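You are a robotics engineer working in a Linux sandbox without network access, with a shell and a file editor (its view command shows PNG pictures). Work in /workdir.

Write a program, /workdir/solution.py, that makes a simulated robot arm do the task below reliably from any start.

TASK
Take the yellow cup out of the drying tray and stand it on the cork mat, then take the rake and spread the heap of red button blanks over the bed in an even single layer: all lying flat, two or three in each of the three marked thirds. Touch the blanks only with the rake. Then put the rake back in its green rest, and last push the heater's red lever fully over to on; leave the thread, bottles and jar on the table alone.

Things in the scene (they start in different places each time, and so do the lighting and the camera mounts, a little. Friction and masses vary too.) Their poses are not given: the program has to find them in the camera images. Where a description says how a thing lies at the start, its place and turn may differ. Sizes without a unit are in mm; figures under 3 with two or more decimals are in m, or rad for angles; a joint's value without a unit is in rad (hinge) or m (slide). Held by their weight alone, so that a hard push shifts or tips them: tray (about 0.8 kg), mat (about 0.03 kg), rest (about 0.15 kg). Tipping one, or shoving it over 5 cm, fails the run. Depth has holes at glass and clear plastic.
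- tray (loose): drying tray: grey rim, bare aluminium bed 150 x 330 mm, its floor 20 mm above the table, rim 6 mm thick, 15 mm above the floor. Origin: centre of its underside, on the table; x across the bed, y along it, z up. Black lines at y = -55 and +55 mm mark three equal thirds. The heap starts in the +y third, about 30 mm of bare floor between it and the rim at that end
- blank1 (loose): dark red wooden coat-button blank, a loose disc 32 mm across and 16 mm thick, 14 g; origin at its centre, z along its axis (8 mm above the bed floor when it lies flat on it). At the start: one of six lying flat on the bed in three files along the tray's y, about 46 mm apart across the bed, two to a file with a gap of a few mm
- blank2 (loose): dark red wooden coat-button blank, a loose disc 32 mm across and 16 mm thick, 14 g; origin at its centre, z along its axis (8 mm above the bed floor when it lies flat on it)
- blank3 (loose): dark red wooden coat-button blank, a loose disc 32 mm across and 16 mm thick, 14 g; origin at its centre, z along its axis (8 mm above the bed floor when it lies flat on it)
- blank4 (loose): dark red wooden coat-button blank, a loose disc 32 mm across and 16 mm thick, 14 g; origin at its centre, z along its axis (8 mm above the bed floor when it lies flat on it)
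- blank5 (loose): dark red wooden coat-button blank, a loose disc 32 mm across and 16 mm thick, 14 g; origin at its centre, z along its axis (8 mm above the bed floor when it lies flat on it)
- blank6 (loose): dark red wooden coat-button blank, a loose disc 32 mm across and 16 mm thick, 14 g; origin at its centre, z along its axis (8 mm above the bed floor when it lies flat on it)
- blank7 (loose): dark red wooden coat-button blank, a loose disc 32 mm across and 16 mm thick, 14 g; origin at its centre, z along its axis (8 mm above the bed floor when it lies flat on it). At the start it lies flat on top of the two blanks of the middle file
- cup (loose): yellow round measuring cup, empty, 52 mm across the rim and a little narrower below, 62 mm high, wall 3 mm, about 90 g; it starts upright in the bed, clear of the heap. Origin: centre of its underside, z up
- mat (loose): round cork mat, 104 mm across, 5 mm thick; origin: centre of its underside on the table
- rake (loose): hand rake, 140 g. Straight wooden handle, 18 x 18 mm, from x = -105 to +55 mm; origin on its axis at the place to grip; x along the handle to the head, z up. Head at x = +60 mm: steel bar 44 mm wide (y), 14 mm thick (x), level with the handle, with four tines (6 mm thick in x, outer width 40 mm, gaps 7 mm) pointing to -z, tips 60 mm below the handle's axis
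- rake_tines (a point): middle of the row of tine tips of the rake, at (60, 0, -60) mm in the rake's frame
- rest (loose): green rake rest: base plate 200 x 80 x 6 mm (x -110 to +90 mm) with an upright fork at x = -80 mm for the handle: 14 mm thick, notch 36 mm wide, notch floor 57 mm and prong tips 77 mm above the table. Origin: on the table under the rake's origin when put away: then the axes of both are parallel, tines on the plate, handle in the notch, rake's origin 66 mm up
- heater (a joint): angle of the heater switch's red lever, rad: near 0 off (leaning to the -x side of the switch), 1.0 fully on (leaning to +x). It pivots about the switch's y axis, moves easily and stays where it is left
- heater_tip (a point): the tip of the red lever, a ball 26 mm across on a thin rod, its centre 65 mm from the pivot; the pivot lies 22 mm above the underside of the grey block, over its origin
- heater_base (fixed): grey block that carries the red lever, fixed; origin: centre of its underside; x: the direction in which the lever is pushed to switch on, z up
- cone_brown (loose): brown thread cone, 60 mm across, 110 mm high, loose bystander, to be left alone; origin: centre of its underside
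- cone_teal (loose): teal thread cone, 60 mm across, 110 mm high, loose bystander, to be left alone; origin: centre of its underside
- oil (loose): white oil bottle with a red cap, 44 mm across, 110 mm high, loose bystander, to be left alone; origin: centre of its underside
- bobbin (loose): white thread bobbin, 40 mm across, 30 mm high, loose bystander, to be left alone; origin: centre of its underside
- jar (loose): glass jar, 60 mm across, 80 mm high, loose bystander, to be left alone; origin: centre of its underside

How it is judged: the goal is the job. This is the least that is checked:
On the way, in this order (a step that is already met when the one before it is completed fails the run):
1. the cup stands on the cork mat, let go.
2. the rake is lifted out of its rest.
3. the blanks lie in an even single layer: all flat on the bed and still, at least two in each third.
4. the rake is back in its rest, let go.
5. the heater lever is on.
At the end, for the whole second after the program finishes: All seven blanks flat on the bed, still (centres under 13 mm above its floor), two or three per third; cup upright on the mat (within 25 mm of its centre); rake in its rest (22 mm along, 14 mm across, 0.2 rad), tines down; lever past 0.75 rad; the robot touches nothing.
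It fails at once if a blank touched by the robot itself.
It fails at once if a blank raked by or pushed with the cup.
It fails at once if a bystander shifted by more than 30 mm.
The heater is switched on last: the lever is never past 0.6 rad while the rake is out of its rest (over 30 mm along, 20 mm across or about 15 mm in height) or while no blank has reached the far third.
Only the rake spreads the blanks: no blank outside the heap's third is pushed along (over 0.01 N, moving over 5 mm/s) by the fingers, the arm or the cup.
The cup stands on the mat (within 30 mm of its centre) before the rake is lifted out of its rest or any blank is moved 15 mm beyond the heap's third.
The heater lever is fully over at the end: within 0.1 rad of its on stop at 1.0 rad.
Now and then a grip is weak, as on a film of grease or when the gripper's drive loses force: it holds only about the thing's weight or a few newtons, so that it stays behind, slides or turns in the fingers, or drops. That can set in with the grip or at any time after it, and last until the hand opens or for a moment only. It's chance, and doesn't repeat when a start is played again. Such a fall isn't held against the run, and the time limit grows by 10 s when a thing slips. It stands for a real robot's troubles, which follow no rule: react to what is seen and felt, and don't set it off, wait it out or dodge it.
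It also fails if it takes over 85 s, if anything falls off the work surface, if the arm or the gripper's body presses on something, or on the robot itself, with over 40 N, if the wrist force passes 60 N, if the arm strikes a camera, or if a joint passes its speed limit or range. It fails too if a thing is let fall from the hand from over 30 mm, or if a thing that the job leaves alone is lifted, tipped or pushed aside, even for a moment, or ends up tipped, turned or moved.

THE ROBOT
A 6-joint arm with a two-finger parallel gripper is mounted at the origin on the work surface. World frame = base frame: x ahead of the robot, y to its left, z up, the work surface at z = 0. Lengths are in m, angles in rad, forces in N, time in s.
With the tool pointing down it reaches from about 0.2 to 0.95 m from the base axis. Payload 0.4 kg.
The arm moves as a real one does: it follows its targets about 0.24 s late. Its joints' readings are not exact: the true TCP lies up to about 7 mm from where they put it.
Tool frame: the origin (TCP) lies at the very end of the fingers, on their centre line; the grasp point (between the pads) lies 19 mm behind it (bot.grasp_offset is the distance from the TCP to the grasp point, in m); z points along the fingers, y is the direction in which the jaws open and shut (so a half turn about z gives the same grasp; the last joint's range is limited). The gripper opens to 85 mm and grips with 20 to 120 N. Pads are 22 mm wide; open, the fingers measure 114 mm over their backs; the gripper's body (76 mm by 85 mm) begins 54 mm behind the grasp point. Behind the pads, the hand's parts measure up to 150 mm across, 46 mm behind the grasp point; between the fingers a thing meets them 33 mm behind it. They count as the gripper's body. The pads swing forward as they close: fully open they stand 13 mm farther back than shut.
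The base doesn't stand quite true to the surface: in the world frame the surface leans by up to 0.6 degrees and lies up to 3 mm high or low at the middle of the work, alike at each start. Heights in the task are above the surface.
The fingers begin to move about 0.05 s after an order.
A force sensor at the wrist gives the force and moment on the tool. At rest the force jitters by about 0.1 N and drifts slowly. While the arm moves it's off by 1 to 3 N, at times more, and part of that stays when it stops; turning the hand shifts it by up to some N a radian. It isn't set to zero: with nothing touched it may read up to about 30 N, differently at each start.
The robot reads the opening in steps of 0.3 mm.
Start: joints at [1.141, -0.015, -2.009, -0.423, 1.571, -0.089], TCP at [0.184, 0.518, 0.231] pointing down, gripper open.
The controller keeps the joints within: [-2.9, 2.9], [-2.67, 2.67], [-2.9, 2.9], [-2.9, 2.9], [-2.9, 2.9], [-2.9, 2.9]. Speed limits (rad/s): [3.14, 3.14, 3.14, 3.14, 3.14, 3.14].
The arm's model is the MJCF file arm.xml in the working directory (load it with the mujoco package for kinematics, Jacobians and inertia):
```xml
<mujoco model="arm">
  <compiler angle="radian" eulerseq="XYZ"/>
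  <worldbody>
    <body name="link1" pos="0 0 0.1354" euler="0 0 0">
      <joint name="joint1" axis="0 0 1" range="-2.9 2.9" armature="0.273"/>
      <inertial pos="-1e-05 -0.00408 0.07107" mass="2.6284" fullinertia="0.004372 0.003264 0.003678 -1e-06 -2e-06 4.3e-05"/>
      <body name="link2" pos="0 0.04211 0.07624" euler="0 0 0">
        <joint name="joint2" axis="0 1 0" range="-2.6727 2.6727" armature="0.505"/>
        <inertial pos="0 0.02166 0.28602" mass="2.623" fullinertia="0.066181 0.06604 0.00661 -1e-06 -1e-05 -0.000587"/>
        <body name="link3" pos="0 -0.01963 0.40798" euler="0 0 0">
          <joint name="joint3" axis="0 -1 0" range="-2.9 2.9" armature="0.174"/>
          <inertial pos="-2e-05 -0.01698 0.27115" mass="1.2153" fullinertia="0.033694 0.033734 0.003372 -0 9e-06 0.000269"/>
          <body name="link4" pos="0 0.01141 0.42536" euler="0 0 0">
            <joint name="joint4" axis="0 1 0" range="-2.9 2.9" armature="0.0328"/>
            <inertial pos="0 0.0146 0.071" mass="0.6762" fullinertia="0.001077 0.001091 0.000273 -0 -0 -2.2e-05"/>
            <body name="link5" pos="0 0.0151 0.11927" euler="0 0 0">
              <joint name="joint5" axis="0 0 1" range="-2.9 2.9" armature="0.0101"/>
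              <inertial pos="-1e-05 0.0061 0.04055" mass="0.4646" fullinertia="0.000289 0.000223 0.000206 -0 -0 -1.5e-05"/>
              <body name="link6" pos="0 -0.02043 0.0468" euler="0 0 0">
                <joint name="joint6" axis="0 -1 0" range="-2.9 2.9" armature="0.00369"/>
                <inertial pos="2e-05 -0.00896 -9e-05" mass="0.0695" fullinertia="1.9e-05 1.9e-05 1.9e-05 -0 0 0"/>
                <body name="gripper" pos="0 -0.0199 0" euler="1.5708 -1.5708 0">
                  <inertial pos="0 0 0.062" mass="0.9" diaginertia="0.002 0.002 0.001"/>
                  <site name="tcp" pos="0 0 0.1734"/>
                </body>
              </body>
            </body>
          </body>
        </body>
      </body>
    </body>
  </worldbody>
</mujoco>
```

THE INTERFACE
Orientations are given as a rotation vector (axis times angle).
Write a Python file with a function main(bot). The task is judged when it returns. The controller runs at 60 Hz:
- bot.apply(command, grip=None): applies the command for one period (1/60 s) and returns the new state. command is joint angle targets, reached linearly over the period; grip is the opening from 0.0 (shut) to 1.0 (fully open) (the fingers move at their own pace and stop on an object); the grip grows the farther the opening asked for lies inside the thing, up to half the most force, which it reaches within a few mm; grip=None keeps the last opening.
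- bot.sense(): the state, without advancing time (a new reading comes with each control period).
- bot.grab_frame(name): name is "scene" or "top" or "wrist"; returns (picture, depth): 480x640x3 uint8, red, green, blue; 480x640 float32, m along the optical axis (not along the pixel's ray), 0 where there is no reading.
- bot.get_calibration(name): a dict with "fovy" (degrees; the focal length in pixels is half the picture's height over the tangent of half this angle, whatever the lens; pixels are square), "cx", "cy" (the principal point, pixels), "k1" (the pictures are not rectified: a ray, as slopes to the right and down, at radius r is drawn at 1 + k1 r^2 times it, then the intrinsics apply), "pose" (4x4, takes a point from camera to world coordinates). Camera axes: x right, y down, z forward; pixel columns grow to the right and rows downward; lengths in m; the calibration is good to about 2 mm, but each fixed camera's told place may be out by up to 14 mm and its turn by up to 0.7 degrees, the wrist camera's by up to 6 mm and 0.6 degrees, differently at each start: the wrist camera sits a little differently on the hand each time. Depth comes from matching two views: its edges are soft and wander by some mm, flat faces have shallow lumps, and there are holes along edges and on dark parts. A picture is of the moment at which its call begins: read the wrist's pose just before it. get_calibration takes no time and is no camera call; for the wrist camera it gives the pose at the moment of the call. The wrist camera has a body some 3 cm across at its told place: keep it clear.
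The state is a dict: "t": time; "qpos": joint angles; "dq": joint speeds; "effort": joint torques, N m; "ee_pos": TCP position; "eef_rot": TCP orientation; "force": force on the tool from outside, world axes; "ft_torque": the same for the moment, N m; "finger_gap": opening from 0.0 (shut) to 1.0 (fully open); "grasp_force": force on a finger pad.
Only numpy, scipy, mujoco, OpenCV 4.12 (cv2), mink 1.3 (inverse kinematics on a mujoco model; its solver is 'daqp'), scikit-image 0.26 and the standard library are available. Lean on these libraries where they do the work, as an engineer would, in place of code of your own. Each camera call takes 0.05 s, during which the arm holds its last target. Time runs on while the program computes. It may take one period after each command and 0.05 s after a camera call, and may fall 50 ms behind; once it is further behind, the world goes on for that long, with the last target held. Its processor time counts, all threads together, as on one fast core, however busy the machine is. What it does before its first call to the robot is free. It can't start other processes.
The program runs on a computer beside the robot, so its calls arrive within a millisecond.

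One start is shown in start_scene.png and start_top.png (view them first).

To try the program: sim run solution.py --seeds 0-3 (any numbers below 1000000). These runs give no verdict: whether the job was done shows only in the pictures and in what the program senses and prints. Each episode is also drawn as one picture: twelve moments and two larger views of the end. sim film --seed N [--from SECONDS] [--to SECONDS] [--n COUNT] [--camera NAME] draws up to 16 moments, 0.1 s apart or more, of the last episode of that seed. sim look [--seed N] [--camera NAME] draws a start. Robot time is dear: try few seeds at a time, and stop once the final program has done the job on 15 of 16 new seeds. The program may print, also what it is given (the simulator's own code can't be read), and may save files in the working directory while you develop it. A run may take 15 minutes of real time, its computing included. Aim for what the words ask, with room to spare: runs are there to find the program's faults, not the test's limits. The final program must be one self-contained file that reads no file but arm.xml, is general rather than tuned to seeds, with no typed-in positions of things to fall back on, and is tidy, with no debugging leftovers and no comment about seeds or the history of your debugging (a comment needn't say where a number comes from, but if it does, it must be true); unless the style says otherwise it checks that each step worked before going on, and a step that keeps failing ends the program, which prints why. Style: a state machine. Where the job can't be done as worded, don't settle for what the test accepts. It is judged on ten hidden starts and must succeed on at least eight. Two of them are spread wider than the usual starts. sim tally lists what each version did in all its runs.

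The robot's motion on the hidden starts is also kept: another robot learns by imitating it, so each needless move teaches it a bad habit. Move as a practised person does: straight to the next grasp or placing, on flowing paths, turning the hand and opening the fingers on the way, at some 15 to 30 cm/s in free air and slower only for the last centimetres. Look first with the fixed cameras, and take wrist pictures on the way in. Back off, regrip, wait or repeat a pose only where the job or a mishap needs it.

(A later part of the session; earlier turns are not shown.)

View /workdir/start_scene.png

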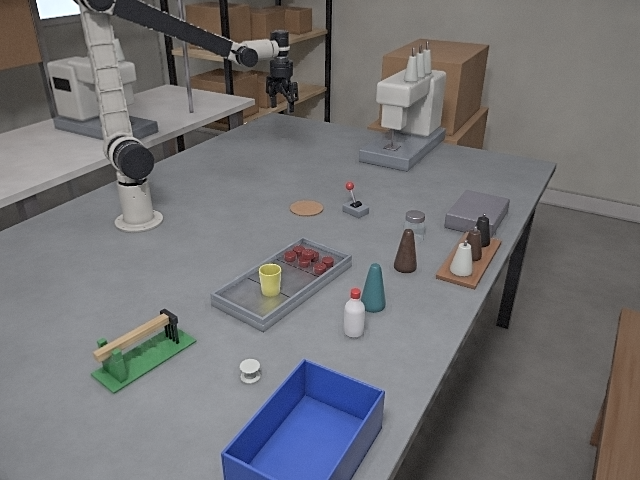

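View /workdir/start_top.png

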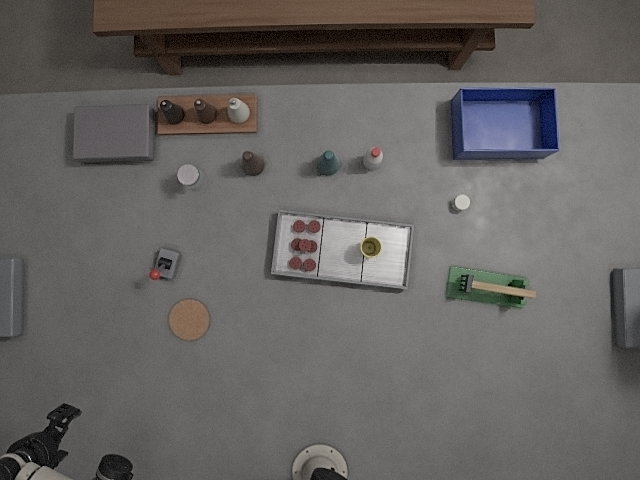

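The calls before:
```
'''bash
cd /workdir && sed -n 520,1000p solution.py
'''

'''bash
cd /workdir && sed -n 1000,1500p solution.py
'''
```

```text
    return frame(axes, axes @ origin)


def find_rake(picture, guess, slack=0.04):
    """The frame of a rake that lies about as guessed, or None."""
    inside = picture.in_box(guess, [0.13, slack, 0.05])
    patches = picture.blobs(picture.tan & inside & picture.smooth() & picture.between(0.012, 0.35), 100)
    return fit_handle(picture.xyz[patches[0]].astype(float), guess[:3, 0], guess[:3, 2]) if patches else None


def find_loose_rake(picture, guess):
    """As find_rake, but the frame is turned over if the tines lie beside the handle."""
    rake = find_rake(picture, guess)
    if rake is None:
        return None
    beside = [picture.in_box(rake @ frame(np.eye(3), [TINES[0], side * 0.042, 0.018]), [0.009, 0.016, 0.016])
              for side in (-1, 1)]
    counts = [(box & picture.valid & ~picture.coloured & (picture.value < 110)).sum() for box in beside]
    head = transform(rake, TINES * [1, 0, 0])[2] - picture.table_z(rake[:, 3])
    if head > (0.05 if max(counts) < 40 else 0.062):
        return rake
    return rake @ frame(Rotation.from_euler("x", np.pi / 2 * np.sign(counts[1] - counts[0] + 0.5)).as_matrix(), 0)


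def find_rest(picture, guess):
    """The frame of the rake when put away, from the front end of the rest's plate; or None."""
    mask = picture.between(REST_PLATE - 0.003, REST_PLATE + 0.003) & picture.in_box(guess, [0.13, 0.065, 1.0])
    plate = picture.xyz[cv2.morphologyEx(mask.astype(np.uint8), cv2.MORPH_OPEN, np.ones((5, 5))) > 0][:, :2]
    if len(plate) < 1500:
        return None
    yaw = nearest_angle(np.radians(cv2.minAreaRect(plate * 1000)[2]), heading(guess[:, 0]), np.pi / 2)
    (back, right), (front, left) = np.percentile(plate @ turn(yaw), [0.3, 99.7], axis=0)
    end = turn(yaw) @ [front, (left + right) / 2]
    beyond = end + 0.01 * direction(yaw)
    in_view = picture.pixels(np.r_[beyond, picture.table_z(beyond)])[2]
    if abs(left - right - REST_WIDTH) > 0.005 or front - back < 0.04 or not in_view:
        return None
    origin = end - REST_FRONT * direction(yaw)
    return level_frame(np.r_[origin, picture.table_z(origin) + REST_HEIGHT], yaw)


def put_away(rake, rest):
    offset = np.linalg.inv(rest) @ rake
    return (np.abs(offset[:3, 3]) < [0.014, 0.009, 0.005]).all() and offset[0, 0] > np.cos(0.13)


Switch = namedtuple("Switch", "pivot forward ball angle")


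def find_switch(picture, near, forward):
    """The pivot, the direction of the push, the ball and the lever's angle from off; or None."""
    smooth = picture.smooth()
    ball = picture.xyz[picture.red & smooth & picture.between(0.06, 0.11) & picture.near(near, 0.075)].astype(float)
    if len(ball) < 60:
        return None
    ball = thin(ball, 200)
    centre = least_squares(lambda c: np.linalg.norm(ball - c, axis=1) - BALL_RADIUS, ball.mean(0) - 0.01 * UP,
                           loss="soft_l1", f_scale=0.001, max_nfev=15).x
    patches = picture.blobs(smooth & picture.between(0.018, 0.038) & picture.near(centre, 0.09), 200)
    if not patches:
        return None
    block = min((picture.xyz[patch] for patch in patches), key=lambda p: distance(p.mean(0), centre))
    middle, _, degrees = cv2.minAreaRect(block[:, :2] * 1000)
    pivot = np.array(middle) / 1000
    forward = direction(nearest_angle(np.radians(degrees), heading(forward), np.pi / 2))
    lean = np.arcsin(np.clip((centre[:2] - pivot) @ forward / LEVER, -1, 1))
    return Switch(np.r_[pivot, picture.table_z(pivot) + PIVOT_HEIGHT], forward, centre, lean + LEVER_LEAN)


# ---------------------------------------------------------------- the layout, from the top camera

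def locate_cup(picture):
    """The yellowest of the compact things that stand up from the table within reach."""
    cups = []
    for patch in picture.blobs(picture.yellow & picture.between(0.012, 0.12) & picture.near((0, 0), 0.95), 80):
        points = picture.xyz[patch].astype(float)
        centre = np.median(points, axis=0)[:2]
        if 0.015 < np.percentile(distance(points, centre), 85) < 0.04 and picture.height[patch].max() > 0.04:
            cups.append((np.median(picture.hue[patch]), tuple(centre)))
    if not cups:
        raise Failure("the cup is not in sight")
    return np.array(max(cups)[1])


def locate_mat(picture):
    for patch in picture.blobs(picture.tan & picture.between(-0.015, 0.022), 400):
        points = picture.xyz[patch][:, :2]
        centre, radius = cv2.minEnclosingCircle(points * 1000)
        if abs(radius / 1000 - MAT_RADIUS) < 0.012:
            return np.array(centre) / 1000
    raise Failure("the mat is not in sight")


def locate_rake(picture):
    """A rough frame of the rake: a long wooden bar with a dark head at one end."""
    for patch in picture.blobs(picture.tan & picture.between(0.008, 0.12), 120):
        points = picture.xyz[patch].astype(float)
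        x, y = principal_axes(points[:, :2])
        length, width = (np.ptp(np.percentile(points[:, :2] @ axis, [2, 98])) for axis in (x, y))
        if not (0.10 < length < 0.18 and width < 0.035):
            continue
        middle = points.mean(0)[:2]
        steel = picture.between(0.008, 0.12) & ~picture.green & (picture.value < 0.55 * np.median(picture.value[patch]))
        ends = [(middle + way * np.percentile((points[:, :2] - middle) @ way, 99), way) for way in (x, -x)]
        end, x = max(ends, key=lambda end: (steel & picture.near(end[0] + 0.007 * end[1], 0.022)).sum())
        return level_frame(np.r_[end - HANDLE_FRONT * x, np.percentile(points[:, 2], 70) - HANDLE / 2], heading(x))
    raise Failure("the rake is not in sight")


def locate_tray(picture):
    """Centre and yaw of the raised slab that holds the red blanks, with them at its +y end."""
    slab = cv2.morphologyEx(picture.between(0.011, 0.12).astype(np.uint8), cv2.MORPH_CLOSE, np.ones((5, 5)))
    pixel = np.median(picture.depth[picture.valid]) / picture.camera.matrix[0, 0]
    cores = picture.blobs(cv2.distanceTransform(slab, cv2.DIST_L2, 5) * pixel > 0.055, 400)
    red = picture.red & picture.between(0.02, 0.065)
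    core = max(cores, key=lambda c: (c & red).sum(), default=None)
    if core is None or (core & red).sum() < 30:
        raise Failure("the tray with the blanks is not in sight")
    points = picture.xyz[core & picture.valid][:, :2].astype(float)
    along, across = principal_axes(points)
    centre = sum(axis * np.percentile(points @ axis, [3, 97]).mean() for axis in (along, across))
    along *= np.sign((picture.xyz[core & red][:, :2].mean(0) - centre) @ along)
    return centre, heading(along) - np.pi / 2


def locate_lever(picture, bed):
    """The ball, and the direction from it to its block. Other red tops stand on bulkier things."""
    tall = picture.between(0.05, 0.15)
    balls = [np.median(picture.xyz[patch], axis=0)[:2].astype(float)
             for patch in picture.blobs(picture.red & picture.between(0.055, 0.125), 25)]
    balls = [ball for ball in balls if box_distance(bed.to_tray(ball), BED_HALF) > 0]
    if not balls:
        raise Failure("the heater's lever is not in sight")
    ball = min(balls, key=lambda b: (tall & picture.near(b, 0.035)).sum())
    block = picture.xyz[picture.between(0.015, 0.045) & picture.near(ball, 0.06) & ~picture.near(ball, 0.025)]
    block = block[box_distance(bed.to_tray(block), BED_HALF) > 0.018]
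    if len(block) < 20:
        raise Failure("the heater's switch block is not in sight")
    return ball, unit(np.median(block[:, :2], axis=0) - ball)


class Obstacles:
    """Points (x, y, height) on whatever stands on the table."""

    def __init__(self, picture):
        robot = cv2.dilate(picture.between(0.14, 2.0).astype(np.uint8), np.ones((13, 13))) > 0
        mask = picture.between(0.025, 0.14) & ~robot
        self.points = np.c_[picture.xyz[mask][:, :2], picture.height[mask]][::2].astype(float)

    def forget(self, a, b, radius):
        self.points = self.points[segment_distance(self.points, a, b) > radius]

    def add(self, xy, radius, height):
        ring = xy[:2] + radius * direction(np.linspace(0, 2 * np.pi, 16)).T
        self.points = np.r_[self.points, np.c_[ring, np.full(len(ring), height)]]

    def cap(self, bed, height):
        on_bed = box_distance(bed.to_tray(self.points), BED_HALF) < RIM_WIDTH
        self.points[on_bed, 2] = np.minimum(self.points[on_bed, 2], height)

    def safe_height(self, start, goal, load):
        """TCP height over the table at which the hand and its load pass from one pose to the other."""
        heights = [0.0]
        for offset, radius, depth in [*load, (0.0, 0.075, -0.04)]:
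            a, b = (hand[:2] + offset * direction(hand[3]) for hand in (start, goal))
            below = self.points[segment_distance(self.points, a, b) < radius + 0.018]
            heights.append(below[:, 2].max(initial=0.0) + depth + 0.018)
        return max(heights)

    def clearance(self, xy, height, yaw, opening):
        """Sideways room around the hand, which widens from the fingers to the knuckles."""
        points = self.points[(distance(self.points, xy) < 0.15) & (self.points[:, 2] > height - 0.008)]
        behind = points[:, 2] - height
        half = np.c_[np.interp(behind, [0.045, 0.07], [0.015, 0.04]),
                     np.interp(behind, [0.025, 0.065], [opening / 2 + 0.015, 0.075])]
        return box_distance((points[:, :2] - xy[:2]) @ turn(yaw), half).min(initial=0.1)

    def touch(self, spheres):
        """Whether any sphere (x, y, height, radius) comes near the table or a thing on it."""
        offsets = spheres[:, None, :3] - self.points
        offsets[..., 2] = np.maximum(offsets[..., 2], 0)
        return (np.minimum(np.linalg.norm(offsets, axis=-1).min(axis=1), spheres[:, 2]) < spheres[:, 3] + 0.004).any()

    def roomy_yaw(self, xy, height, opening, liked):
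        """The yaw nearest to the one liked that leaves the hand enough room."""
        yaws = [y for y in liked + np.radians(np.arange(-90, 91, 10)) if abs(y - arm_heading(xy)) < WRIST_TURN]
        return max(yaws, key=lambda y: min(self.clearance(xy, height, y, opening), 0.028) - 0.003 * abs(y - liked))


# ---------------------------------------------------------------- the bed and its blanks

Proud = namedtuple("Proud", "xy axis")      # a blank that is not down flat; axis is None if it lies on others


def centres(flat, proud):
    return np.array(flat + [blank.xy for blank in proud]).reshape(-1, 2)


class Bed:
    """The tray's pose and a map of its bed, in the tray's frame, kept up from wrist pictures."""

    CELL = 0.002
    UNSEEN, BARE, FLAT, PROUD = range(4)

    def __init__(self, centre, yaw):
        self.centre, self.yaw, self.floor = centre, yaw, FLOOR
        axes = [np.arange(-half + self.CELL / 2, half, self.CELL) for half in BED_HALF]
        self.cells = np.dstack(np.meshgrid(*axes, indexing="ij"))
        self.inner = (np.abs(self.cells) < BED_HALF - BLANK_RADIUS + 0.003).all(-1)     # where a centre can be
        self.map = np.full(self.cells.shape[:2], self.UNSEEN)
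        self.tops = np.zeros(self.map.shape)
        self.expected = []      # where the flat blanks should be after the last stroke
        offsets = np.hypot(*np.mgrid[-9:10, -9:10]) * self.CELL
        self.disc = (offsets < BLANK_RADIUS - 0.0005).astype(np.float32)

    def to_world(self, xy):
        return self.centre + xy @ turn(self.yaw).T

    def to_tray(self, xy):
        return (xy[..., :2] - self.centre) @ turn(self.yaw)

    def align(self, picture, reach=0.007):
        """Fit the pose to the top of the rim, sought within `reach`; returns the rim's points in view."""
        half = BED_HALF + RIM_WIDTH / 2
        rim = picture.xyz[picture.between(RIM_TOP - 0.003, RIM_TOP + 0.003) & ~picture.coloured]
        rim = thin(rim[np.abs(box_distance(self.to_tray(rim), half)) < reach], 300)[:, :2].astype(float)
        before = np.r_[self.centre, self.yaw]
        stiffness = np.array([1, 1, 0.1]) * 0.012 / reach

        def misfit(p):
            return np.r_[box_distance((rim - p[:2]) @ turn(p[2]), half), (p - before) * stiffness]

        if len(rim) >= 100:
            fit = least_squares(misfit, before, loss="soft_l1", f_scale=0.003, x_scale=[1, 1, 8], max_nfev=10)
            self.centre, self.yaw = fit.x[:2], fit.x[2]
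            self.floor = picture.table_z(picture.place[:2, 3]) + FLOOR
        return self.to_tray(rim)

    def find(self, picture):
        """Align from a rough pose; true if both sides and an end of the rim bear it out."""
        before = self.centre, self.yaw
        self.align(picture, 0.04)
        x, y = self.align(picture).T
        if min((x > BED_HALF[0]).sum(), (x < -BED_HALF[0]).sum(), (np.abs(y) > BED_HALF[1]).sum()) >= 20:
            return True
        self.centre, self.yaw = before
        return False

    def observe(self, picture):
        self.align(picture)
        ground = self.to_world(self.cells)
        level = ground @ picture.plane[:2] + picture.plane[2] + FLOOR + BLANK_THICK
        row, column, inside = picture.pixels(np.dstack([ground, level]))
        seen = inside & picture.valid[row, column]
        # Glare can wash the red out, so a level face that is not of another colour counts too.
        faces = picture.smooth(0.004) & ~picture.tan & ~picture.yellow
        red, height = picture.red[row, column], picture.height[row, column] - FLOOR
        self.map[seen & (height < np.where(red, 0.008, 0.012))] = self.BARE
        self.map[seen & (red | faces[row, column]) & (np.abs(height - BLANK_THICK) < 0.003)] = self.FLAT

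        proud = faces & picture.between(FLOOR + BLANK_THICK + 0.005, FLOOR + 0.042)
        index = np.floor((self.to_tray(picture.xyz[proud]) + BED_HALF) / self.CELL).astype(int)
        inside = ((index >= 0) & (index < self.map.shape)).all(axis=1)
        self.map[tuple(index[inside].T)] = self.PROUD
        self.tops[tuple(index[inside].T)] = picture.height[proud][inside] - FLOOR

    def forget(self, a, b, radius):
        self.map[segment_distance(self.cells, a, b) < radius] = self.UNSEEN

    def cover(self, cells):
        """For a blank centred on each cell, the part of its footprint that lies on these cells."""
        return cv2.filter2D(cells.astype(np.float32), -1, self.disc / self.disc.sum(), borderType=cv2.BORDER_CONSTANT)

    def blanks(self):
        """The centres of the blanks seen lying flat on the bed, and the others seen."""
        proud = []
        mask = cv2.morphologyEx((self.map == self.PROUD).astype(np.uint8), cv2.MORPH_CLOSE, np.ones((3, 3)))
        count, labels = cv2.connectedComponents(mask)
        for label in range(1, count):
            patch = (labels == label) & (self.map == self.PROUD)
            if patch.sum() >= 30:
                points, tops = self.cells[patch], self.tops[patch]
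                level = np.mean(np.abs(tops - 2 * BLANK_THICK) < 0.002) > 0.8
                proud.append(Proud(points.mean(0), None if level else principal_axes(points)[1]))

        flat, tops = [], self.map == self.FLAT
        for blank in proud:
            if blank.axis is not None:
                tops &= distance(self.cells, blank.xy) > BLANK_RADIUS + 0.002
        score = np.where(self.inner, -2 * self.cover(self.map == self.BARE), -1)
        while True:
            match = self.cover(tops) + score
            best = np.unravel_index(match.argmax(), match.shape)
            if match[best] < 0.3:
                return flat, proud
            spot = distance(self.cells, self.cells[best])
            flat.append(self.cells[(spot < 0.005) & (match > match[best] - 0.04)].mean(0))
            tops &= spot > BLANK_RADIUS + 0.001
            score[spot < 2 * BLANK_RADIUS - 0.005] = -1

    def likely_blanks(self):
        """Those seen, made up to seven with expected ones, each put in the nearest place that could hide it."""
        flat, proud = self.blanks()
        gaps = np.array([[distance(a, b) for b in self.expected] for a in flat]).reshape(len(flat), len(self.expected))
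        matched = linear_sum_assignment(gaps ** 2)[1]
        unmatched = [spot for i, spot in enumerate(self.expected) if i not in matched]
        places = self.cells[self.inner & (self.cover(self.map == self.BARE) < 0.08)]
        for spot in unmatched[:max(0, BLANKS - len(flat) - len(proud))]:
            for other in flat:
                places = places[distance(places, other) > 2 * BLANK_RADIUS - 0.004]
            if len(places):
                flat.append(places[distance(places, spot).argmin()])
        return flat, proud


# ---------------------------------------------------------------- choosing strokes

Stroke = namedtuple("Stroke", "path height speed flat proud")   # with the blanks expected after it


def unevenness(ys):
    """How many times a blank must still cross a line, if doubtful ones count the worse way."""
    thirds = [{int(y + doubt > -LINE) + int(y + doubt > LINE) for doubt in (-LINE_MARGIN, LINE_MARGIN)} for y in ys]
    return max(min(abs(case.count(0) - far) + abs(case.count(2) - near) for far, near in ((2, 2), (2, 3), (3, 2)))
               for case in itertools.product(*thirds))


def pushes(flat, proud):
    """Strokes along the bed at floor level, each with a cost for its risks and its length."""
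    spots = centres(flat, proud)
    fixed = np.array([any(distance(spot, blank.xy) < 0.03 for blank in proud) for spot in spots])
    reach = BED_HALF - TINES_HALF - 0.004
    for index, way, shift in itertools.product(np.flatnonzero(~fixed), (-1, 1), (0, -0.006, 0.006, -0.012, 0.012)):
        x, y = spots[index]
        lane = np.clip(x + shift, -reach[0], reach[0])
        entries = [np.array([lane, y - way * (BLANK_RADIUS + TINES_HALF[1] + gap)]) for gap in (0.011, 0.008, 0.005)]
        entry = next((e for e in entries if abs(e[1]) < reach[1]
                      and box_distance(spots - e, TINES_HALF).min() > BLANK_RADIUS + 0.004), None)
        if entry is None:
            continue
        for stop in (-0.105, -0.085, -0.02, 0.0, 0.02, 0.085, 0.105):
            if way * (stop - y) < 0.01:
                continue
            end = np.array([lane, stop - way * (BLANK_RADIUS + TINES_HALF[1])])
            after, moved, risk = spots.copy(), [], 8 * abs(shift) + 0.1 * (way > 0)
            for i in sorted(np.flatnonzero(way * (spots[:, 1] - entry[1]) > 0), key=lambda i: way * spots[i, 1]):
                aside = abs(spots[i, 0] - lane)
                front = way * stop if aside < TINES_HALF[0] + BLANK_RADIUS else -np.inf
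                for j in moved:
                    slack = (2 * BLANK_RADIUS) ** 2 - (spots[i, 0] - spots[j, 0]) ** 2
                    front = max(front, way * after[j, 1] + np.sqrt(slack)) if slack > 0 else front
                if front > way * spots[i, 1]:
                    after[i, 1] = way * front
                    moved.append(i)
                    risk += 0.05 if aside < TINES_HALF[0] - 0.002 else 0.7
            if fixed[moved].any() or np.abs(after[:, 1]).max() > BED_HALF[1] - BLANK_RADIUS + 0.002:
                continue
            path = [entry, end]
            if len(moved) == 2 and abs(x) > 0.036 and shift == 0:
                path = wall_path(entry, end, np.delete(spots, moved, axis=0))
            off_centre = np.mean([abs(after[i, 1] - nearest_angle(0, after[i, 1], 2 * LINE)) for i in moved])
            cost = unevenness(after[:, 1]) + risk + 0.5 * abs(end[1] - entry[1]) + 5 * off_centre
            yield cost, Stroke(path, PUSH_HEIGHT, BRISK, list(after[:len(flat)]), proud)


def wall_path(entry, end, others):
    """A pushed file of two buckles. Edging inwards makes the front blank go out to the rim,
    which then keeps both before the tines."""
    side, way = np.sign(entry[0]), np.sign(end[1] - entry[1])
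    passed = others[(way * (others[:, 1] - entry[1]) > -0.02) & (way * (others[:, 1] - end[1]) < 0.02)]
    limit = (side * passed[:, 0]).max(initial=-1.0) + BLANK_RADIUS + TINES_HALF[0] + 0.003
    lane = np.clip(limit, 0.036, abs(entry[0]))
    bend = np.array([side * lane, entry[1] + way * min(0.04, abs(end[1] - entry[1]) / 2)])
    return [np.array([side * max(lane, abs(entry[0]) - 0.002), entry[1]]), bend,
            np.array([side * max(0.036, lane - 0.004), end[1]])]


def skims(flat, proud):
    """Quick strokes above the flat blanks that sweep a proud one onto bare floor."""
    for index, blank in enumerate(proud):
        rest = proud[:index] + proud[index + 1:]
        others = centres(flat, rest)
        for angle in np.radians(np.arange(0, 360, 30)):
            way = direction(angle)
            under = others[distance(others, blank.xy) < 0.03]
            fall = ((under - blank.xy) @ way).max(initial=-0.03) + 0.05
            landing = blank.xy + way * fall
            room = min(distance(others, landing).min(initial=0.1) - 2 * BLANK_RADIUS,
                       (BED_HALF - np.abs(landing)).min() - BLANK_RADIUS)
            lead = np.array([np.sign(way[0]) * 0.017 if abs(way[0]) > 0.3 else 0.0, 0.0])
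            askew = 0.0 if blank.axis is None else 1 - abs(way @ blank.axis)
            path = [blank.xy - lead - way * 0.042, blank.xy - lead + way * (fall + 0.012)]
            cost = (unevenness([*others[:, 1], landing[1]]) - 0.9 + 60 * max(0, 0.008 - room) + 2 * askew
                    + 0.2 * abs(way[0]))
            yield cost, Stroke(path, SKIM_HEIGHT, 0.2, flat + [landing], rest)


def spread_evenly(flat, proud):
    return not proud and len(flat) == BLANKS and unevenness([y for _, y in flat]) == 0


# ---------------------------------------------------------------- the job

class Job:
    """Each state is a method that does one step, checks it, and returns the next state."""

    def __init__(self, bot):
        self.arm = Arm(bot)
        self.top, self.wrist = Camera(bot, "top", 1), Camera(bot, "wrist", 2)
        self.table = 0.0            # its height, as last seen from the wrist
        self.check_load = None      # while a thing is held: checks it in each wrist picture
        self.on_slip = None         # the state that answers a Slip
        self.gripped = None         # the rake's frame in the hand's, when it was gripped
        self.held = None            # the same, as last seen
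        self.sag = 0.0              # how far the thing in the hand has sunk
        self.rest = None            # the rake's frame when it is put away
        self.stroke = None
        self.spread_done = False
        self.tries = Counter()

    def run(self):
        state = self.look
        while state:
            try:
                state = state()
            except Slip as slip:
                target = self.arm.target()
                self.arm.halt(raised(target, max(target[2], self.arm.pose[2])))
                self.arm.guard = self.check_load = None
                state = self.retry(self.on_slip, str(slip), most=6)

    def retry(self, state, why, most=3):
        self.tries[state.__name__] += 1
        if self.tries[state.__name__] > most:
            raise Failure(f"{why}, and {most} tries at {state.__name__} did not mend it")
        print(f"{self.arm.clock:.1f} s: {why}; going to {state.__name__}")
        return state

    # ---- shared moves and checks

    def picture(self):
        hand = self.arm.frame
        picture = self.wrist.take()
        picture.hide_hand(hand)
        self.table = picture.table_z(picture.place[:2, 3])
        trouble = self.check_load and self.check_load(picture)
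        if trouble:
            raise Slip(trouble)
        return picture

    def check_cup(self, picture):
        hand = picture.hand
        cup = picture.xyz[picture.yellow & picture.between(0.012, 0.3) & picture.near(hand[:2, 3], 0.04)]
        top = np.percentile(cup[:, 2], 98) - hand[2, 3] if len(cup) > 200 else 0.0
        self.sag = np.clip(CUP_GRIP_DEPTH - top, 0.0, CUP_GRIP_DEPTH)
        return "the cup has slid in the fingers" if self.sag > 0.008 else None

    def check_rake(self, picture):
        hand = picture.hand
        rake = find_rake(picture, hand @ self.gripped, slack=0.015)
        if rake is None:
            self.sag = 0.03
            return "the rake is not seen in the fingers"
        self.held = np.linalg.inv(hand) @ rake
        moved = transform(self.held, TINES) - transform(self.gripped, TINES)
        self.sag = max(0.0, moved[2])
        return "the rake has moved in the fingers" if np.linalg.norm(moved) > 0.008 else None

    def travel(self, goal, load=EMPTY_HAND):
        """Leave the present course for a flowing path to the goal: up as needed, across, and down."""
        arm = self.arm
        arm.ease_off()
        safe = self.table + self.obstacles.safe_height(arm.goal, goal, load)
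        if safe > arm.goal[2] + 0.006:
            arm.move(raised(arm.goal, safe), 0.2, overlap=np.inf)
        lifting = any(map(arm.is_lift, arm.moves))
        height = safe if safe > goal[2] + 0.006 else goal[2]
        arm.move(raised(goal, height), overlap=0.3 if lifting else np.inf, ramp=0.45)
        if height > goal[2]:
            arm.move(goal, 0.2, overlap=0.3)
```

```text

    def sight(self, find, ahead):
        """Look for a thing from `ahead` metres before the goal onwards; mind the load until then."""
        arm = self.arm
        while self.check_load and arm.time_left > 0.6:
            arm.wait(0.35)
            self.picture()
        for reach in (ahead, ahead / 3, 0.003):
            arm.run(lambda: arm.within(reach) and abs(arm.pose[2] - arm.goal[2]) < 0.03 + reach)
            found = find(self.picture())
            if found is not None:
                return found
        return None

    def descend(self, goal, clear):
        """Line up over the goal, no lower than `clear` unless already in line, and go down to it."""
        arm = self.arm
        offsets = [np.r_[(hand - goal)[:2] @ turn(goal[3]), hand[3] - goal[3]] for hand in (arm.pose, arm.goal)]
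        if (np.abs(offsets) < [0.02, 0.007, 0.15]).all():
            arm.steer(goal, BRISK)
            return
        if arm.pose[2] < clear - 0.01:
            arm.move(raised(arm.goal, clear), BRISK, overlap=np.inf)
            arm.move(raised(goal, clear), BRISK, overlap=0.15)
        else:
            arm.steer(raised(goal, max(clear, arm.goal[2])))
        arm.move(goal, BRISK, overlap=0.35)

    def set_down(self, down, opening):
        """Lower the thing in the hand, slowly for the last stretch, and let go once it stands."""
        arm = self.arm
        early = down[2] + self.sag + 0.007
        if arm.goal[2] > early:
            arm.move(raised(down, early), BRISK, overlap=0.35)
        arm.move(raised(down, down[2] - 0.001), SLOW, overlap=0.15, ramp=0.15)
        arm.run(lambda: arm.within(0.01) and arm.pose[2] < early + 0.005)
        arm.feel(UP, 4.0)
        self.let_go(opening)

    def lay_aside(self, down, width, load, opening):
        """Set down a thing that is held badly, stopping if it drops on the way."""
        self.arm.guard_grip(width, LEAST_GRIP)
        if distance(down, self.arm.goal) > 0.02:
            self.travel(raised(down, down[2] + self.sag + 0.02), load)
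        self.set_down(down, opening)

    def let_go(self, opening):
        self.check_load = None
        self.arm.open_to(opening)

    def lift(self, height):
        self.arm.move(raised(self.arm.goal, max(height, self.arm.goal[2] + 0.001)), 0.2, overlap=np.inf)

    def search(self, locate):
        """Find a lost thing from above it, else with the top camera, drawing the arm aside if need be.
        Returns what was found and the shift that corrects it."""
        arm = self.arm
        self.let_go(MAX_OPENING)
        self.lift(self.table + 0.17)
        arm.settle(0.015)
        with suppress(Failure):
            return locate(self.picture()), np.zeros(3)
        with suppress(Failure):
            return locate(self.top.take()), self.top_error
        self.travel(pose(direction(arm_heading(arm.goal) + 0.5) * 0.38, arm.goal[2], arm.goal[3]))
        arm.settle(0.03)
        return locate(self.top.take()), self.top_error

    def fits(self, hand, opening, ground):
        """Whether the arm can take this leaning pose without touching anything."""
        corners = np.array([(x, y * (opening / 2 + 0.004), z, 0.0)
                            for x in (-PAD_HALF_WIDTH, PAD_HALF_WIDTH) for y in (-1, 1) for z in (-0.002, -0.03)])
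        spheres = np.r_[corners, HAND_SPHERES]
        spheres[:, :3] = transform(pose_to_frame(hand), spheres[:, :3]) - self.table * UP
        if spheres[:, 2].min() + self.table < ground + 0.004 or self.obstacles.touch(spheres):
            return False
        joint = self.arm.forearm_end(hand)
        return joint is not None and not self.obstacles.touch(np.r_[joint - self.table * UP, JOINT_RADIUS][None])

    def bare_spots(self, radius):
        """Places on the open table, the nearest to the hand first."""
        spots = [reach * direction(angle) for reach in (0.34, 0.42) for angle in np.arange(-0.9, 1.0, 0.15)]
        taken = np.r_[self.obstacles.points[:, :2], [self.mat, self.mat + 0.03 * unit(-self.mat)],
                      transform(self.rest_guess, np.array([[0.09, 0, 0], [0, 0, 0]]))[:, :2]]
        spots = [spot for spot in spots if distance(taken, spot).min() > radius]
        return sorted(spots, key=lambda spot: distance(spot, self.arm.goal))[:4]

    def stand_up(self, lying, spot, depths, width, places, ground):
        """Grip a fallen thing at a spot with the hand leaning one way, turn it a quarter about the jaws'
        axis (the thing's x), and set it down with the hand leaning the other way. Returns its new frame."""
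        arm = self.arm
        opening = width + 0.028
        upper = np.array([0, np.sign(lying[2, 1]), 0])

        def options():
            for depth, lean, flip in itertools.product(depths, np.radians([42, 32, 22]), (1, -1)):
                y, z = np.array([flip, 0, 0]), -np.cos(lean) * upper - np.sin(lean) * UP
                grip = frame(np.c_[np.cross(y, z), y, z], spot * (upper + [1, 0, 1]) + depth * z)
                if self.fits(frame_to_pose(lying @ grip), opening, ground):
                    yield from ((grip, place) for place in places
                                if self.fits(frame_to_pose(place @ grip), opening, self.table))

        grip, place = next(options(), (None, None))
        if grip is None:
            raise Failure("there is no room to stand the fallen thing up again")
        take, down = frame_to_pose(lying @ grip), frame_to_pose(place @ grip)
        load = [(0.0, 0.14, 0.02)]
        arm.opening = opening
        self.travel(raised(take, take[2] + 0.06), load)
        arm.move(take, 0.1, overlap=0.1)
        arm.settle()
        arm.close_on(width)
        arm.guard_grip(width, LEAST_GRIP)
        self.lift(take[2] + 0.07)
        arm.run_to_last(0.15)
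        self.travel(raised(down, down[2] + 0.06), load)
        arm.run_to_last(0.2)
        self.sag = 0.008
        self.set_down(down, opening)
        arm.wait(0.2)
        arm.move(frame_to_pose(place @ grip @ frame(np.eye(3), -0.06 * UP)), BRISK)
        arm.move(raised(arm.goal, self.table + 0.125), BRISK, overlap=0.2)
        arm.run_to_last(0.25)
        return place

    # ---- the start

    def look(self):
        view = self.top.take()
        self.cup, self.mat, self.rake = locate_cup(view), locate_mat(view), locate_rake(view)
        self.bed = Bed(*locate_tray(view))
        self.ball, self.forward = locate_lever(view, self.bed)
        self.top_table = view.table_z(self.bed.centre)
        self.obstacles = Obstacles(view)
        self.obstacles.forget(self.cup, self.cup, CUP_RADIUS + 0.012)
        self.obstacles.forget(transform(self.rake, np.array([-0.11, 0, 0])), transform(self.rake, TINES), 0.04)
        self.obstacles.add(transform(self.rake, np.array([-0.08, 0, 0])), 0.025, PRONG_TOP)
        self.obstacles.add(self.ball, BALL_RADIUS, PIVOT_HEIGHT + LEVER + BALL_RADIUS)
        calibrate_on_fingers(self.wrist.take(), self.arm.frame, self.arm.gap)
        return self.approach_tray

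    def approach_tray(self):
        """On the way to the cup, shift the top camera's layout to where the wrist sees the tray."""
        before = self.bed.centre
        self.travel(self.over_cup())
        picture = self.sight(lambda picture: picture if self.bed.find(picture) else None, 0.15)
        if picture is None:
            raise Failure("the tray is not where it was seen")
        self.bed.observe(picture)
        shift = self.bed.centre - before
        self.top_error = np.r_[shift, self.table - self.top_table]
        self.cup, self.mat, self.ball = self.cup + shift, self.mat + shift, self.ball + shift
        self.rake[:3, 3] += self.top_error
        self.rest_guess = self.rake
        self.obstacles.points[:, :2] += shift
        return self.take_cup

    # ---- the cup

    def over_cup(self):
        rim = FLOOR + CUP_HEIGHT
        yaw = self.obstacles.roomy_yaw(self.cup, rim - CUP_GRIP_DEPTH, MAX_OPENING, self.arm.goal[3])
        return pose(self.cup, self.table + rim + 0.04, yaw)

    def take_cup(self):
        self.arm.opening = MAX_OPENING
        self.travel(self.over_cup())

        def find(picture):
            self.bed.observe(picture)
            return find_cup(picture, self.cup)

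        cup = self.sight(find, 0.05)
        if cup is None:
            self.fallen_cup = find_fallen_cup(self.picture(), self.cup)
            if self.fallen_cup is None:
                return self.retry(self.seek_cup, "the cup is not seen there")
            return self.retry(self.stand_cup_up, "the cup lies on its side", most=2)
        self.cup_rim = cup
        return self.leave_cup if distance(cup, self.mat) < 0.015 else self.grip_cup

    def grip_cup(self):
        arm, rim = self.arm, self.cup_rim
        self.cup = rim[:2]
        height = rim[2] - CUP_GRIP_DEPTH
        yaw = self.obstacles.roomy_yaw(rim, height - self.table, MAX_OPENING, arm.goal[3])
        self.cup_grip = pose(rim, height, yaw)
        arm.opening = MAX_OPENING
        self.descend(self.cup_grip, rim[2] + 0.015)
        arm.settle(0.004)
        self.on_slip, self.check_load, self.sag = self.save_cup, self.check_cup, 0.0
        arm.close_on(CUP_WIDTH)
        return self.place_cup

    def place_cup(self):
        arm = self.arm
        height = MAT_THICK + CUP_HEIGHT - CUP_GRIP_DEPTH
        yaw = self.obstacles.roomy_yaw(self.mat, height, 0.07, arm.goal[3])
        self.travel(pose(self.mat, self.table + height + 0.04, yaw), WITH_CUP)
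        mat = self.sight(lambda picture: find_mat(picture, self.mat), 0.06)
        if mat is None:
            raise Failure("the mat is not where it was seen")
        self.mat = self.cup = mat[:2]
        arm.steer(pose(mat, arm.goal[2], yaw))
        self.set_down(pose(mat, mat[2] - MAT_THICK + height, yaw), 0.07)
        return self.leave_cup

    def leave_cup(self):
        self.lift(self.table + MAT_THICK + CUP_HEIGHT + 0.035)
        self.arm.run_to_last(0.3)
        cup = find_cup(self.picture(), self.mat)
        if cup is None or distance(cup, self.mat) > 0.015:
            return self.retry(self.take_cup, "the cup does not stand in the middle of the mat")
        self.obstacles.add(cup, CUP_RADIUS, MAT_THICK + CUP_HEIGHT)
        return self.take_rake

    def save_cup(self):
        """After a slip: go on if all is well again, else stand the cup nearby and take a fresh grip."""
        arm = self.arm
        trouble = self.check_cup(self.picture())
        if not trouble and arm.holds(CUP_WIDTH, FIRM_GRIP):
            arm.guard_grip(CUP_WIDTH)
            self.check_load = self.check_cup
            return self.place_cup
        if arm.holds(CUP_WIDTH, LEAST_GRIP):
            down = min(self.places_for_cup(), key=lambda place: distance(place, arm.goal))
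            self.lay_aside(down, CUP_WIDTH, WITH_CUP, MAX_OPENING)
        else:
            self.let_go(MAX_OPENING)
            arm.settle(0.01)
        self.cup = arm.pose[:2]
        cup = find_cup(self.picture(), self.cup)
        if cup is None:
            return self.seek_cup
        self.cup, self.cup_rim = cup[:2], cup
        return self.leave_cup if distance(cup, self.mat) < 0.015 else self.grip_cup

    def places_for_cup(self):
        """Hand poses that stand the cup where it came from, on the mat, or on bare bed or table."""
        here, height = self.arm.goal, self.table + CUP_HEIGHT - CUP_GRIP_DEPTH
        yield self.cup_grip
        yield pose(self.mat, height + MAT_THICK, here[3])
        for offset in itertools.product(np.arange(-0.09, 0.1, 0.03), repeat=2):
            spot = here[:2] + offset
            x, y = self.bed.to_tray(spot)
            if abs(x) < 0.035 and -0.125 < y < 0.0:
                ground = FLOOR
            elif (distance(self.obstacles.points, spot).min() > CUP_RADIUS + 0.025
                  and distance(spot, self.mat) > MAT_RADIUS + CUP_RADIUS
                  and box_distance(np.array([x, y]), BED_HALF) > 0.05):
                ground = 0.0
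            else:
                continue
            if self.obstacles.clearance(spot, height + ground - self.table, here[3], MAX_OPENING) > 0.012:
                yield pose(spot, height + ground, here[3])

    def stand_cup_up(self):
        grounds = [np.r_[self.mat, self.table + MAT_THICK]] + [np.r_[spot, self.table] for spot in self.bare_spots(0.08)]
        places = [level_frame(ground, yaw) for ground in grounds for yaw in np.radians(np.arange(0, 360, 45))]
        in_tray = box_distance(self.bed.to_tray(self.fallen_cup[:, 3]), BED_HALF) < 0.02
        self.on_slip = self.seek_cup
        self.cup = self.stand_up(self.fallen_cup, np.array([0, 0, 0.038]), (0.013, 0.008, 0.003), CUP_WIDTH - 0.002,
                                 places, self.bed.floor if in_tray else self.table)[:2, 3]
        return self.take_cup

    def seek_cup(self):
        cup, shift = self.search(locate_cup)
        self.cup = cup + shift[:2]
        return self.take_cup

    # ---- the rake

    def ground_under(self, point):
        """The height that the fingertips must stay above: the table's, or that of the rim and the blanks."""
        xy = self.bed.to_tray(point)
        if box_distance(xy, BED_HALF) > 0.05:
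            return self.table
        stacked = (distance(self.bed.cells[self.bed.map == Bed.PROUD], xy) < 0.035).any()
        return self.bed.floor + BLANK_THICK * (2 if stacked else 1)

    def grip_pose(self):
        balance = transform(self.rake, np.array([RAKE_BALANCE, 0, 0]))
        depth = np.clip(balance[2] - self.ground_under(balance) - 0.009, 0.001, RAKE_GRIP_DEPTH)
        return frame_to_pose(self.rake @ frame(np.diag([1, -1, -1]), [RAKE_BALANCE, 0, -depth]))

    def take_rake(self):
        self.travel(raised(self.grip_pose(), self.table + PRONG_TOP + 0.045))
        rake = self.sight(lambda picture: find_loose_rake(picture, self.rake), 0.05)
        if rake is None:
            return self.retry(self.seek_rake, "the rake is not seen there", most=2)
        self.rake = rake
        if self.rest is None:
            self.obstacles.cap(self.bed, FLOOR + BLANK_THICK)     # the rake hovers above the heap anyway
            self.rest = level_frame(rake[:3, 3], heading(rake[:, 0]))
        if rake[2, 2] < 0.5:
            return self.retry(self.stand_rake_up, "the rake lies on its side", most=2)
        return self.leave_rake if self.spread_done and put_away(rake, self.rest) else self.grip_rake

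    def grip_rake(self):
        arm = self.arm
        arm.opening = RAKE_OPENING
        self.descend(self.grip_pose(), self.rake[2, 3] + 0.025)
        arm.settle(0.004)
        self.gripped = self.held = np.linalg.inv(pose_to_frame(arm.goal)) @ self.rake
        self.on_slip, self.check_load, self.sag = self.save_rake, self.check_rake, 0.0
        arm.close_on(HANDLE)
        return self.lift_rake

    def lift_rake(self):
        arm = self.arm
        level = level_frame(np.r_[self.rake[:2, 3], self.table + FLOOR + HOVER_HEIGHT - TINES[2]], heading(self.rake[:, 0]))
        arm.move(self.hand_for(level), 0.2)
        arm.run_to_last(0.35)
        self.picture()
        self.gripped = self.held
        return self.return_rake if self.spread_done else self.survey

    def hand_for(self, rake):
        return frame_to_pose(rake @ np.linalg.inv(self.held))

    def rake_over_bed(self, xy, height):
        """The rake's frame with its tine tips here over the bed and its head towards the +y end."""
        axes = Rotation.from_euler("z", self.bed.yaw + np.pi / 2).as_matrix()
        return frame(axes, np.r_[self.bed.to_world(xy), self.bed.floor + height] - axes @ TINES)

    def tines_at(self, xy, height):
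        return self.hand_for(self.rake_over_bed(xy, height))

    def tines_now(self, hand):
        return transform(pose_to_frame(hand) @ self.held, TINES)

    def choose_stroke(self, flat, proud):
        """The best stroke, leaning to those with room for the hand and nearer the robot; or None."""
        def cost(option):
            price, stroke = option
            hands = np.linspace(*(self.tines_at(stroke.path[end], stroke.height) for end in (0, -1)), 6)
            room = min(self.obstacles.clearance(h, h[2] - self.table, h[3], HANDLE) for h in hands)
            return price + 40 * max(0.0, 0.012 - room) + 0.5 * np.hypot(*hands[0, :2])

        options = sorted([*pushes(flat, proud), *skims(flat, proud)], key=lambda option: option[0])
        return min(options[:6], key=cost)[1] if options else None

    def survey(self):
        """Carry the rake towards the next stroke, choosing it afresh with each picture of the bed.
        With no stroke in prospect, pass over the part of the bed not seen since the last one."""
        arm, bed = self.arm, self.bed
        aim, turned_back = None, 0
        while True:
            if spread_evenly(*bed.blanks()):
                self.spread_done = True
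                return self.return_rake
            flat, proud = bed.likely_blanks()
            counted = len(flat) + len(proud) == BLANKS
            self.stroke = None
            if proud or (counted and not spread_evenly(flat, proud)):
                self.stroke = self.choose_stroke(flat, proud)
                if self.stroke is None and counted:
                    raise Failure("no stroke can reach the blanks that must move")
            if self.stroke:
                wanted = self.stroke.path[0]
            elif aim is not None and abs(aim[1]) == SWEEP and not arm.within(0.02):
                wanted = aim
            else:
                turned_back += 1
                if turned_back > 3:
                    raise Failure(f"{len(flat) + len(proud)} blanks are seen on the bed instead of {BLANKS}")
                if turned_back > 1 and not counted:
                    bed.expected = []
                here = bed.to_tray(self.tines_now(arm.goal))
                wanted = np.array([np.clip(here[0], -0.03, 0.03), -SWEEP if here[1] > -0.05 else SWEEP])

            if self.stroke and aim is not None and distance(wanted, aim) < 0.02 and arm.within(0.06):
                return self.rake_stroke
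            if aim is None or distance(wanted, aim) > 0.004:
                aim = wanted
                self.travel(self.tines_at(aim, HOVER_HEIGHT), WITH_RAKE)
            over_bed = box_distance(bed.to_tray(arm.pose), BED_HALF) < 0.05
            arm.wait(0.2 if over_bed else 0.35)
            bed.observe(self.picture())

    def rake_stroke(self):
        arm, (path, height, speed, flat, _) = self.arm, self.stroke
        self.tries["strokes"] += 1
        if self.tries["strokes"] > MOST_STROKES:
            raise Failure(f"the blanks are still not spread after {MOST_STROKES} strokes")
        self.bed.forget(path[0], path[-1] + 0.05 * unit(path[-1] - path[0]), 0.036)
        self.bed.expected = flat
        arm.steer(self.tines_at(path[0], HOVER_HEIGHT))
        arm.move(self.tines_at(path[0], height), BRISK, overlap=0.25)
        for overlap, xy in zip([0.1, 0.25], path[1:]):
            arm.move(self.tines_at(xy, height), speed, overlap, ramp=0.25)
        arm.move(self.tines_at(path[-1], HOVER_HEIGHT), BRISK, overlap=0.08)
        arm.run_to_last(0.32)
        return self.survey

    def return_rake(self):
        arm = self.arm
        down = self.hand_for(self.rest)
        self.travel(raised(down, down[2] + 0.04), WITH_RAKE)
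        rest = self.sight(lambda picture: find_rest(picture, self.rest), 0.05)
        self.rest = self.rake = self.rest if rest is None else rest
        down = self.hand_for(self.rest)
        arm.steer(raised(down, arm.goal[2]))
        self.set_down(down, RAKE_OPENING)
        return self.leave_rake

    def leave_rake(self):
        self.lift(self.table + PRONG_TOP + 0.035)
        self.arm.run_to_last(0.3)
        rake = find_rake(self.picture(), self.rest)
        if rake is None or not put_away(rake, self.rest):
            return self.retry(self.take_rake, "the rake does not lie properly in its rest")
        self.obstacles.add(transform(rake, TINES), 0.022, PRONG_TOP)
        return self.switch_on

    def save_rake(self):
        """After a slip: go on if all is well again, else lay the rake nearby and take a fresh grip."""
        arm = self.arm
        trouble = self.check_rake(self.picture())
        self.held = self.gripped
        guess = pose_to_frame(arm.goal) @ self.held
        if not trouble and arm.holds(HANDLE, FIRM_GRIP):
            arm.guard_grip(HANDLE)
            self.rake, self.check_load = guess, self.check_rake
            return self.lift_rake
        if arm.holds(HANDLE, LEAST_GRIP):
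            tines = transform(guess, TINES)
            guess = min(self.places_for_rake(tines), key=lambda place: distance(transform(place, TINES), tines))
            self.lay_aside(self.hand_for(guess), HANDLE, WITH_RAKE, RAKE_OPENING)
            arm.wait(0.15)
        else:
            self.let_go(RAKE_OPENING)
            arm.settle(0.01)
            guess = self.rake
        rake = find_loose_rake(self.picture(), guess)
        if rake is None or rake[2, 2] < 0.5 or distance(transform(rake, TINES), transform(guess, TINES)) > 0.025:
            return self.seek_rake
        self.rake = rake
        self.forget_bed_under_rake()
        return self.leave_rake if self.spread_done and put_away(rake, self.rest) else self.grip_rake

    def places_for_rake(self, tines):
        """Frames of the rake in its rest, or on the bed with bare floor under the tines."""
        yield self.rest
        here = self.bed.to_tray(tines)
        spots = centres(*self.bed.likely_blanks())
        if box_distance(here, BED_HALF - TINES_HALF) < 0 and tines[2] < self.bed.floor + BLANK_THICK:
            yield self.rake_over_bed(here, 0.0)
        grid = self.bed.cells[box_distance(self.bed.cells, BED_HALF - TINES_HALF) < -0.01][::5]
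        room = box_distance(grid[:, None] - spots, TINES_HALF).min(axis=1, initial=1.0)
        bare = grid[room > BLANK_RADIUS + 0.005]
        if len(bare):
            yield self.rake_over_bed(bare[distance(bare, here).argmin()], 0.0)

    def forget_bed_under_rake(self):
        ends = self.bed.to_tray(transform(self.rake, np.array([[-0.11, 0, 0], TINES])))
        if box_distance(ends, BED_HALF).min() < 0.02:
            self.bed.expected = self.bed.likely_blanks()[0]
            self.bed.forget(*ends, 0.08)
            self.spread_done = False

    def stand_rake_up(self):
        """By its tines, and into its rest or else onto its tines and its tail on the open table."""
        places = [self.rest]
        for spot, yaw in itertools.product(self.bare_spots(0.13), (1.5, 0.8, 2.2, 0.0, -0.8, -1.5)):
            axes = Rotation.from_euler("ZY", [heading(spot) + yaw, -RAKE_SLOPE]).as_matrix()
            places.append(frame(axes, np.r_[spot, self.table - (axes @ TINES)[2]]))
        self.on_slip = self.seek_rake
        self.rake = self.stand_up(self.rake, np.array([TINES[0], 0.012, -0.038]), (0.007, 0.002), 0.008,
                                  places, self.ground_under(transform(self.rake, 0.8 * TINES + [0.012, 0, 0])))
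        return self.take_rake

    def seek_rake(self):
        self.rake, shift = self.search(locate_rake)
        self.rake[:3, 3] += shift
        self.forget_bed_under_rake()
        return self.take_rake

    # ---- the heater

    def switch_on(self):
        """Push the ball along its arc with the flat side of the shut fingers, up to the stop."""
        arm = self.arm
        touch = BALL_RADIUS + PAD_HALF_WIDTH
        hover = self.table + PIVOT_HEIGHT + LEVER + BALL_RADIUS + 0.03
        self.travel(pose(self.ball - self.forward * (touch + 0.012), hover, heading(self.forward)))
        arm.run(lambda: arm.within(0.4))
        arm.opening = 0.0
        switch = self.sight(lambda picture: find_switch(picture, self.ball, self.forward), 0.06)
        if switch is None:
            raise Failure("the lever is not where it was seen")
        self.forward = forward = switch.forward

        def behind_ball(angle, gap=0.0):
            lean = angle - LEVER_LEAN
            xy = switch.pivot[:2] + forward * (LEVER * np.sin(lean) - touch - gap)
            return pose(xy, switch.pivot[2] + LEVER * np.cos(lean) - 0.009, heading(forward))

        self.descend(behind_ball(switch.angle, 0.012), hover - 0.01)
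        for overlap, angle in zip([0.12, 0.2, 0.2, 0.2], np.linspace(min(switch.angle, 0.8), 0.88, 4)):
            arm.move(behind_ball(angle), 0.1, overlap, ramp=0.2)
```

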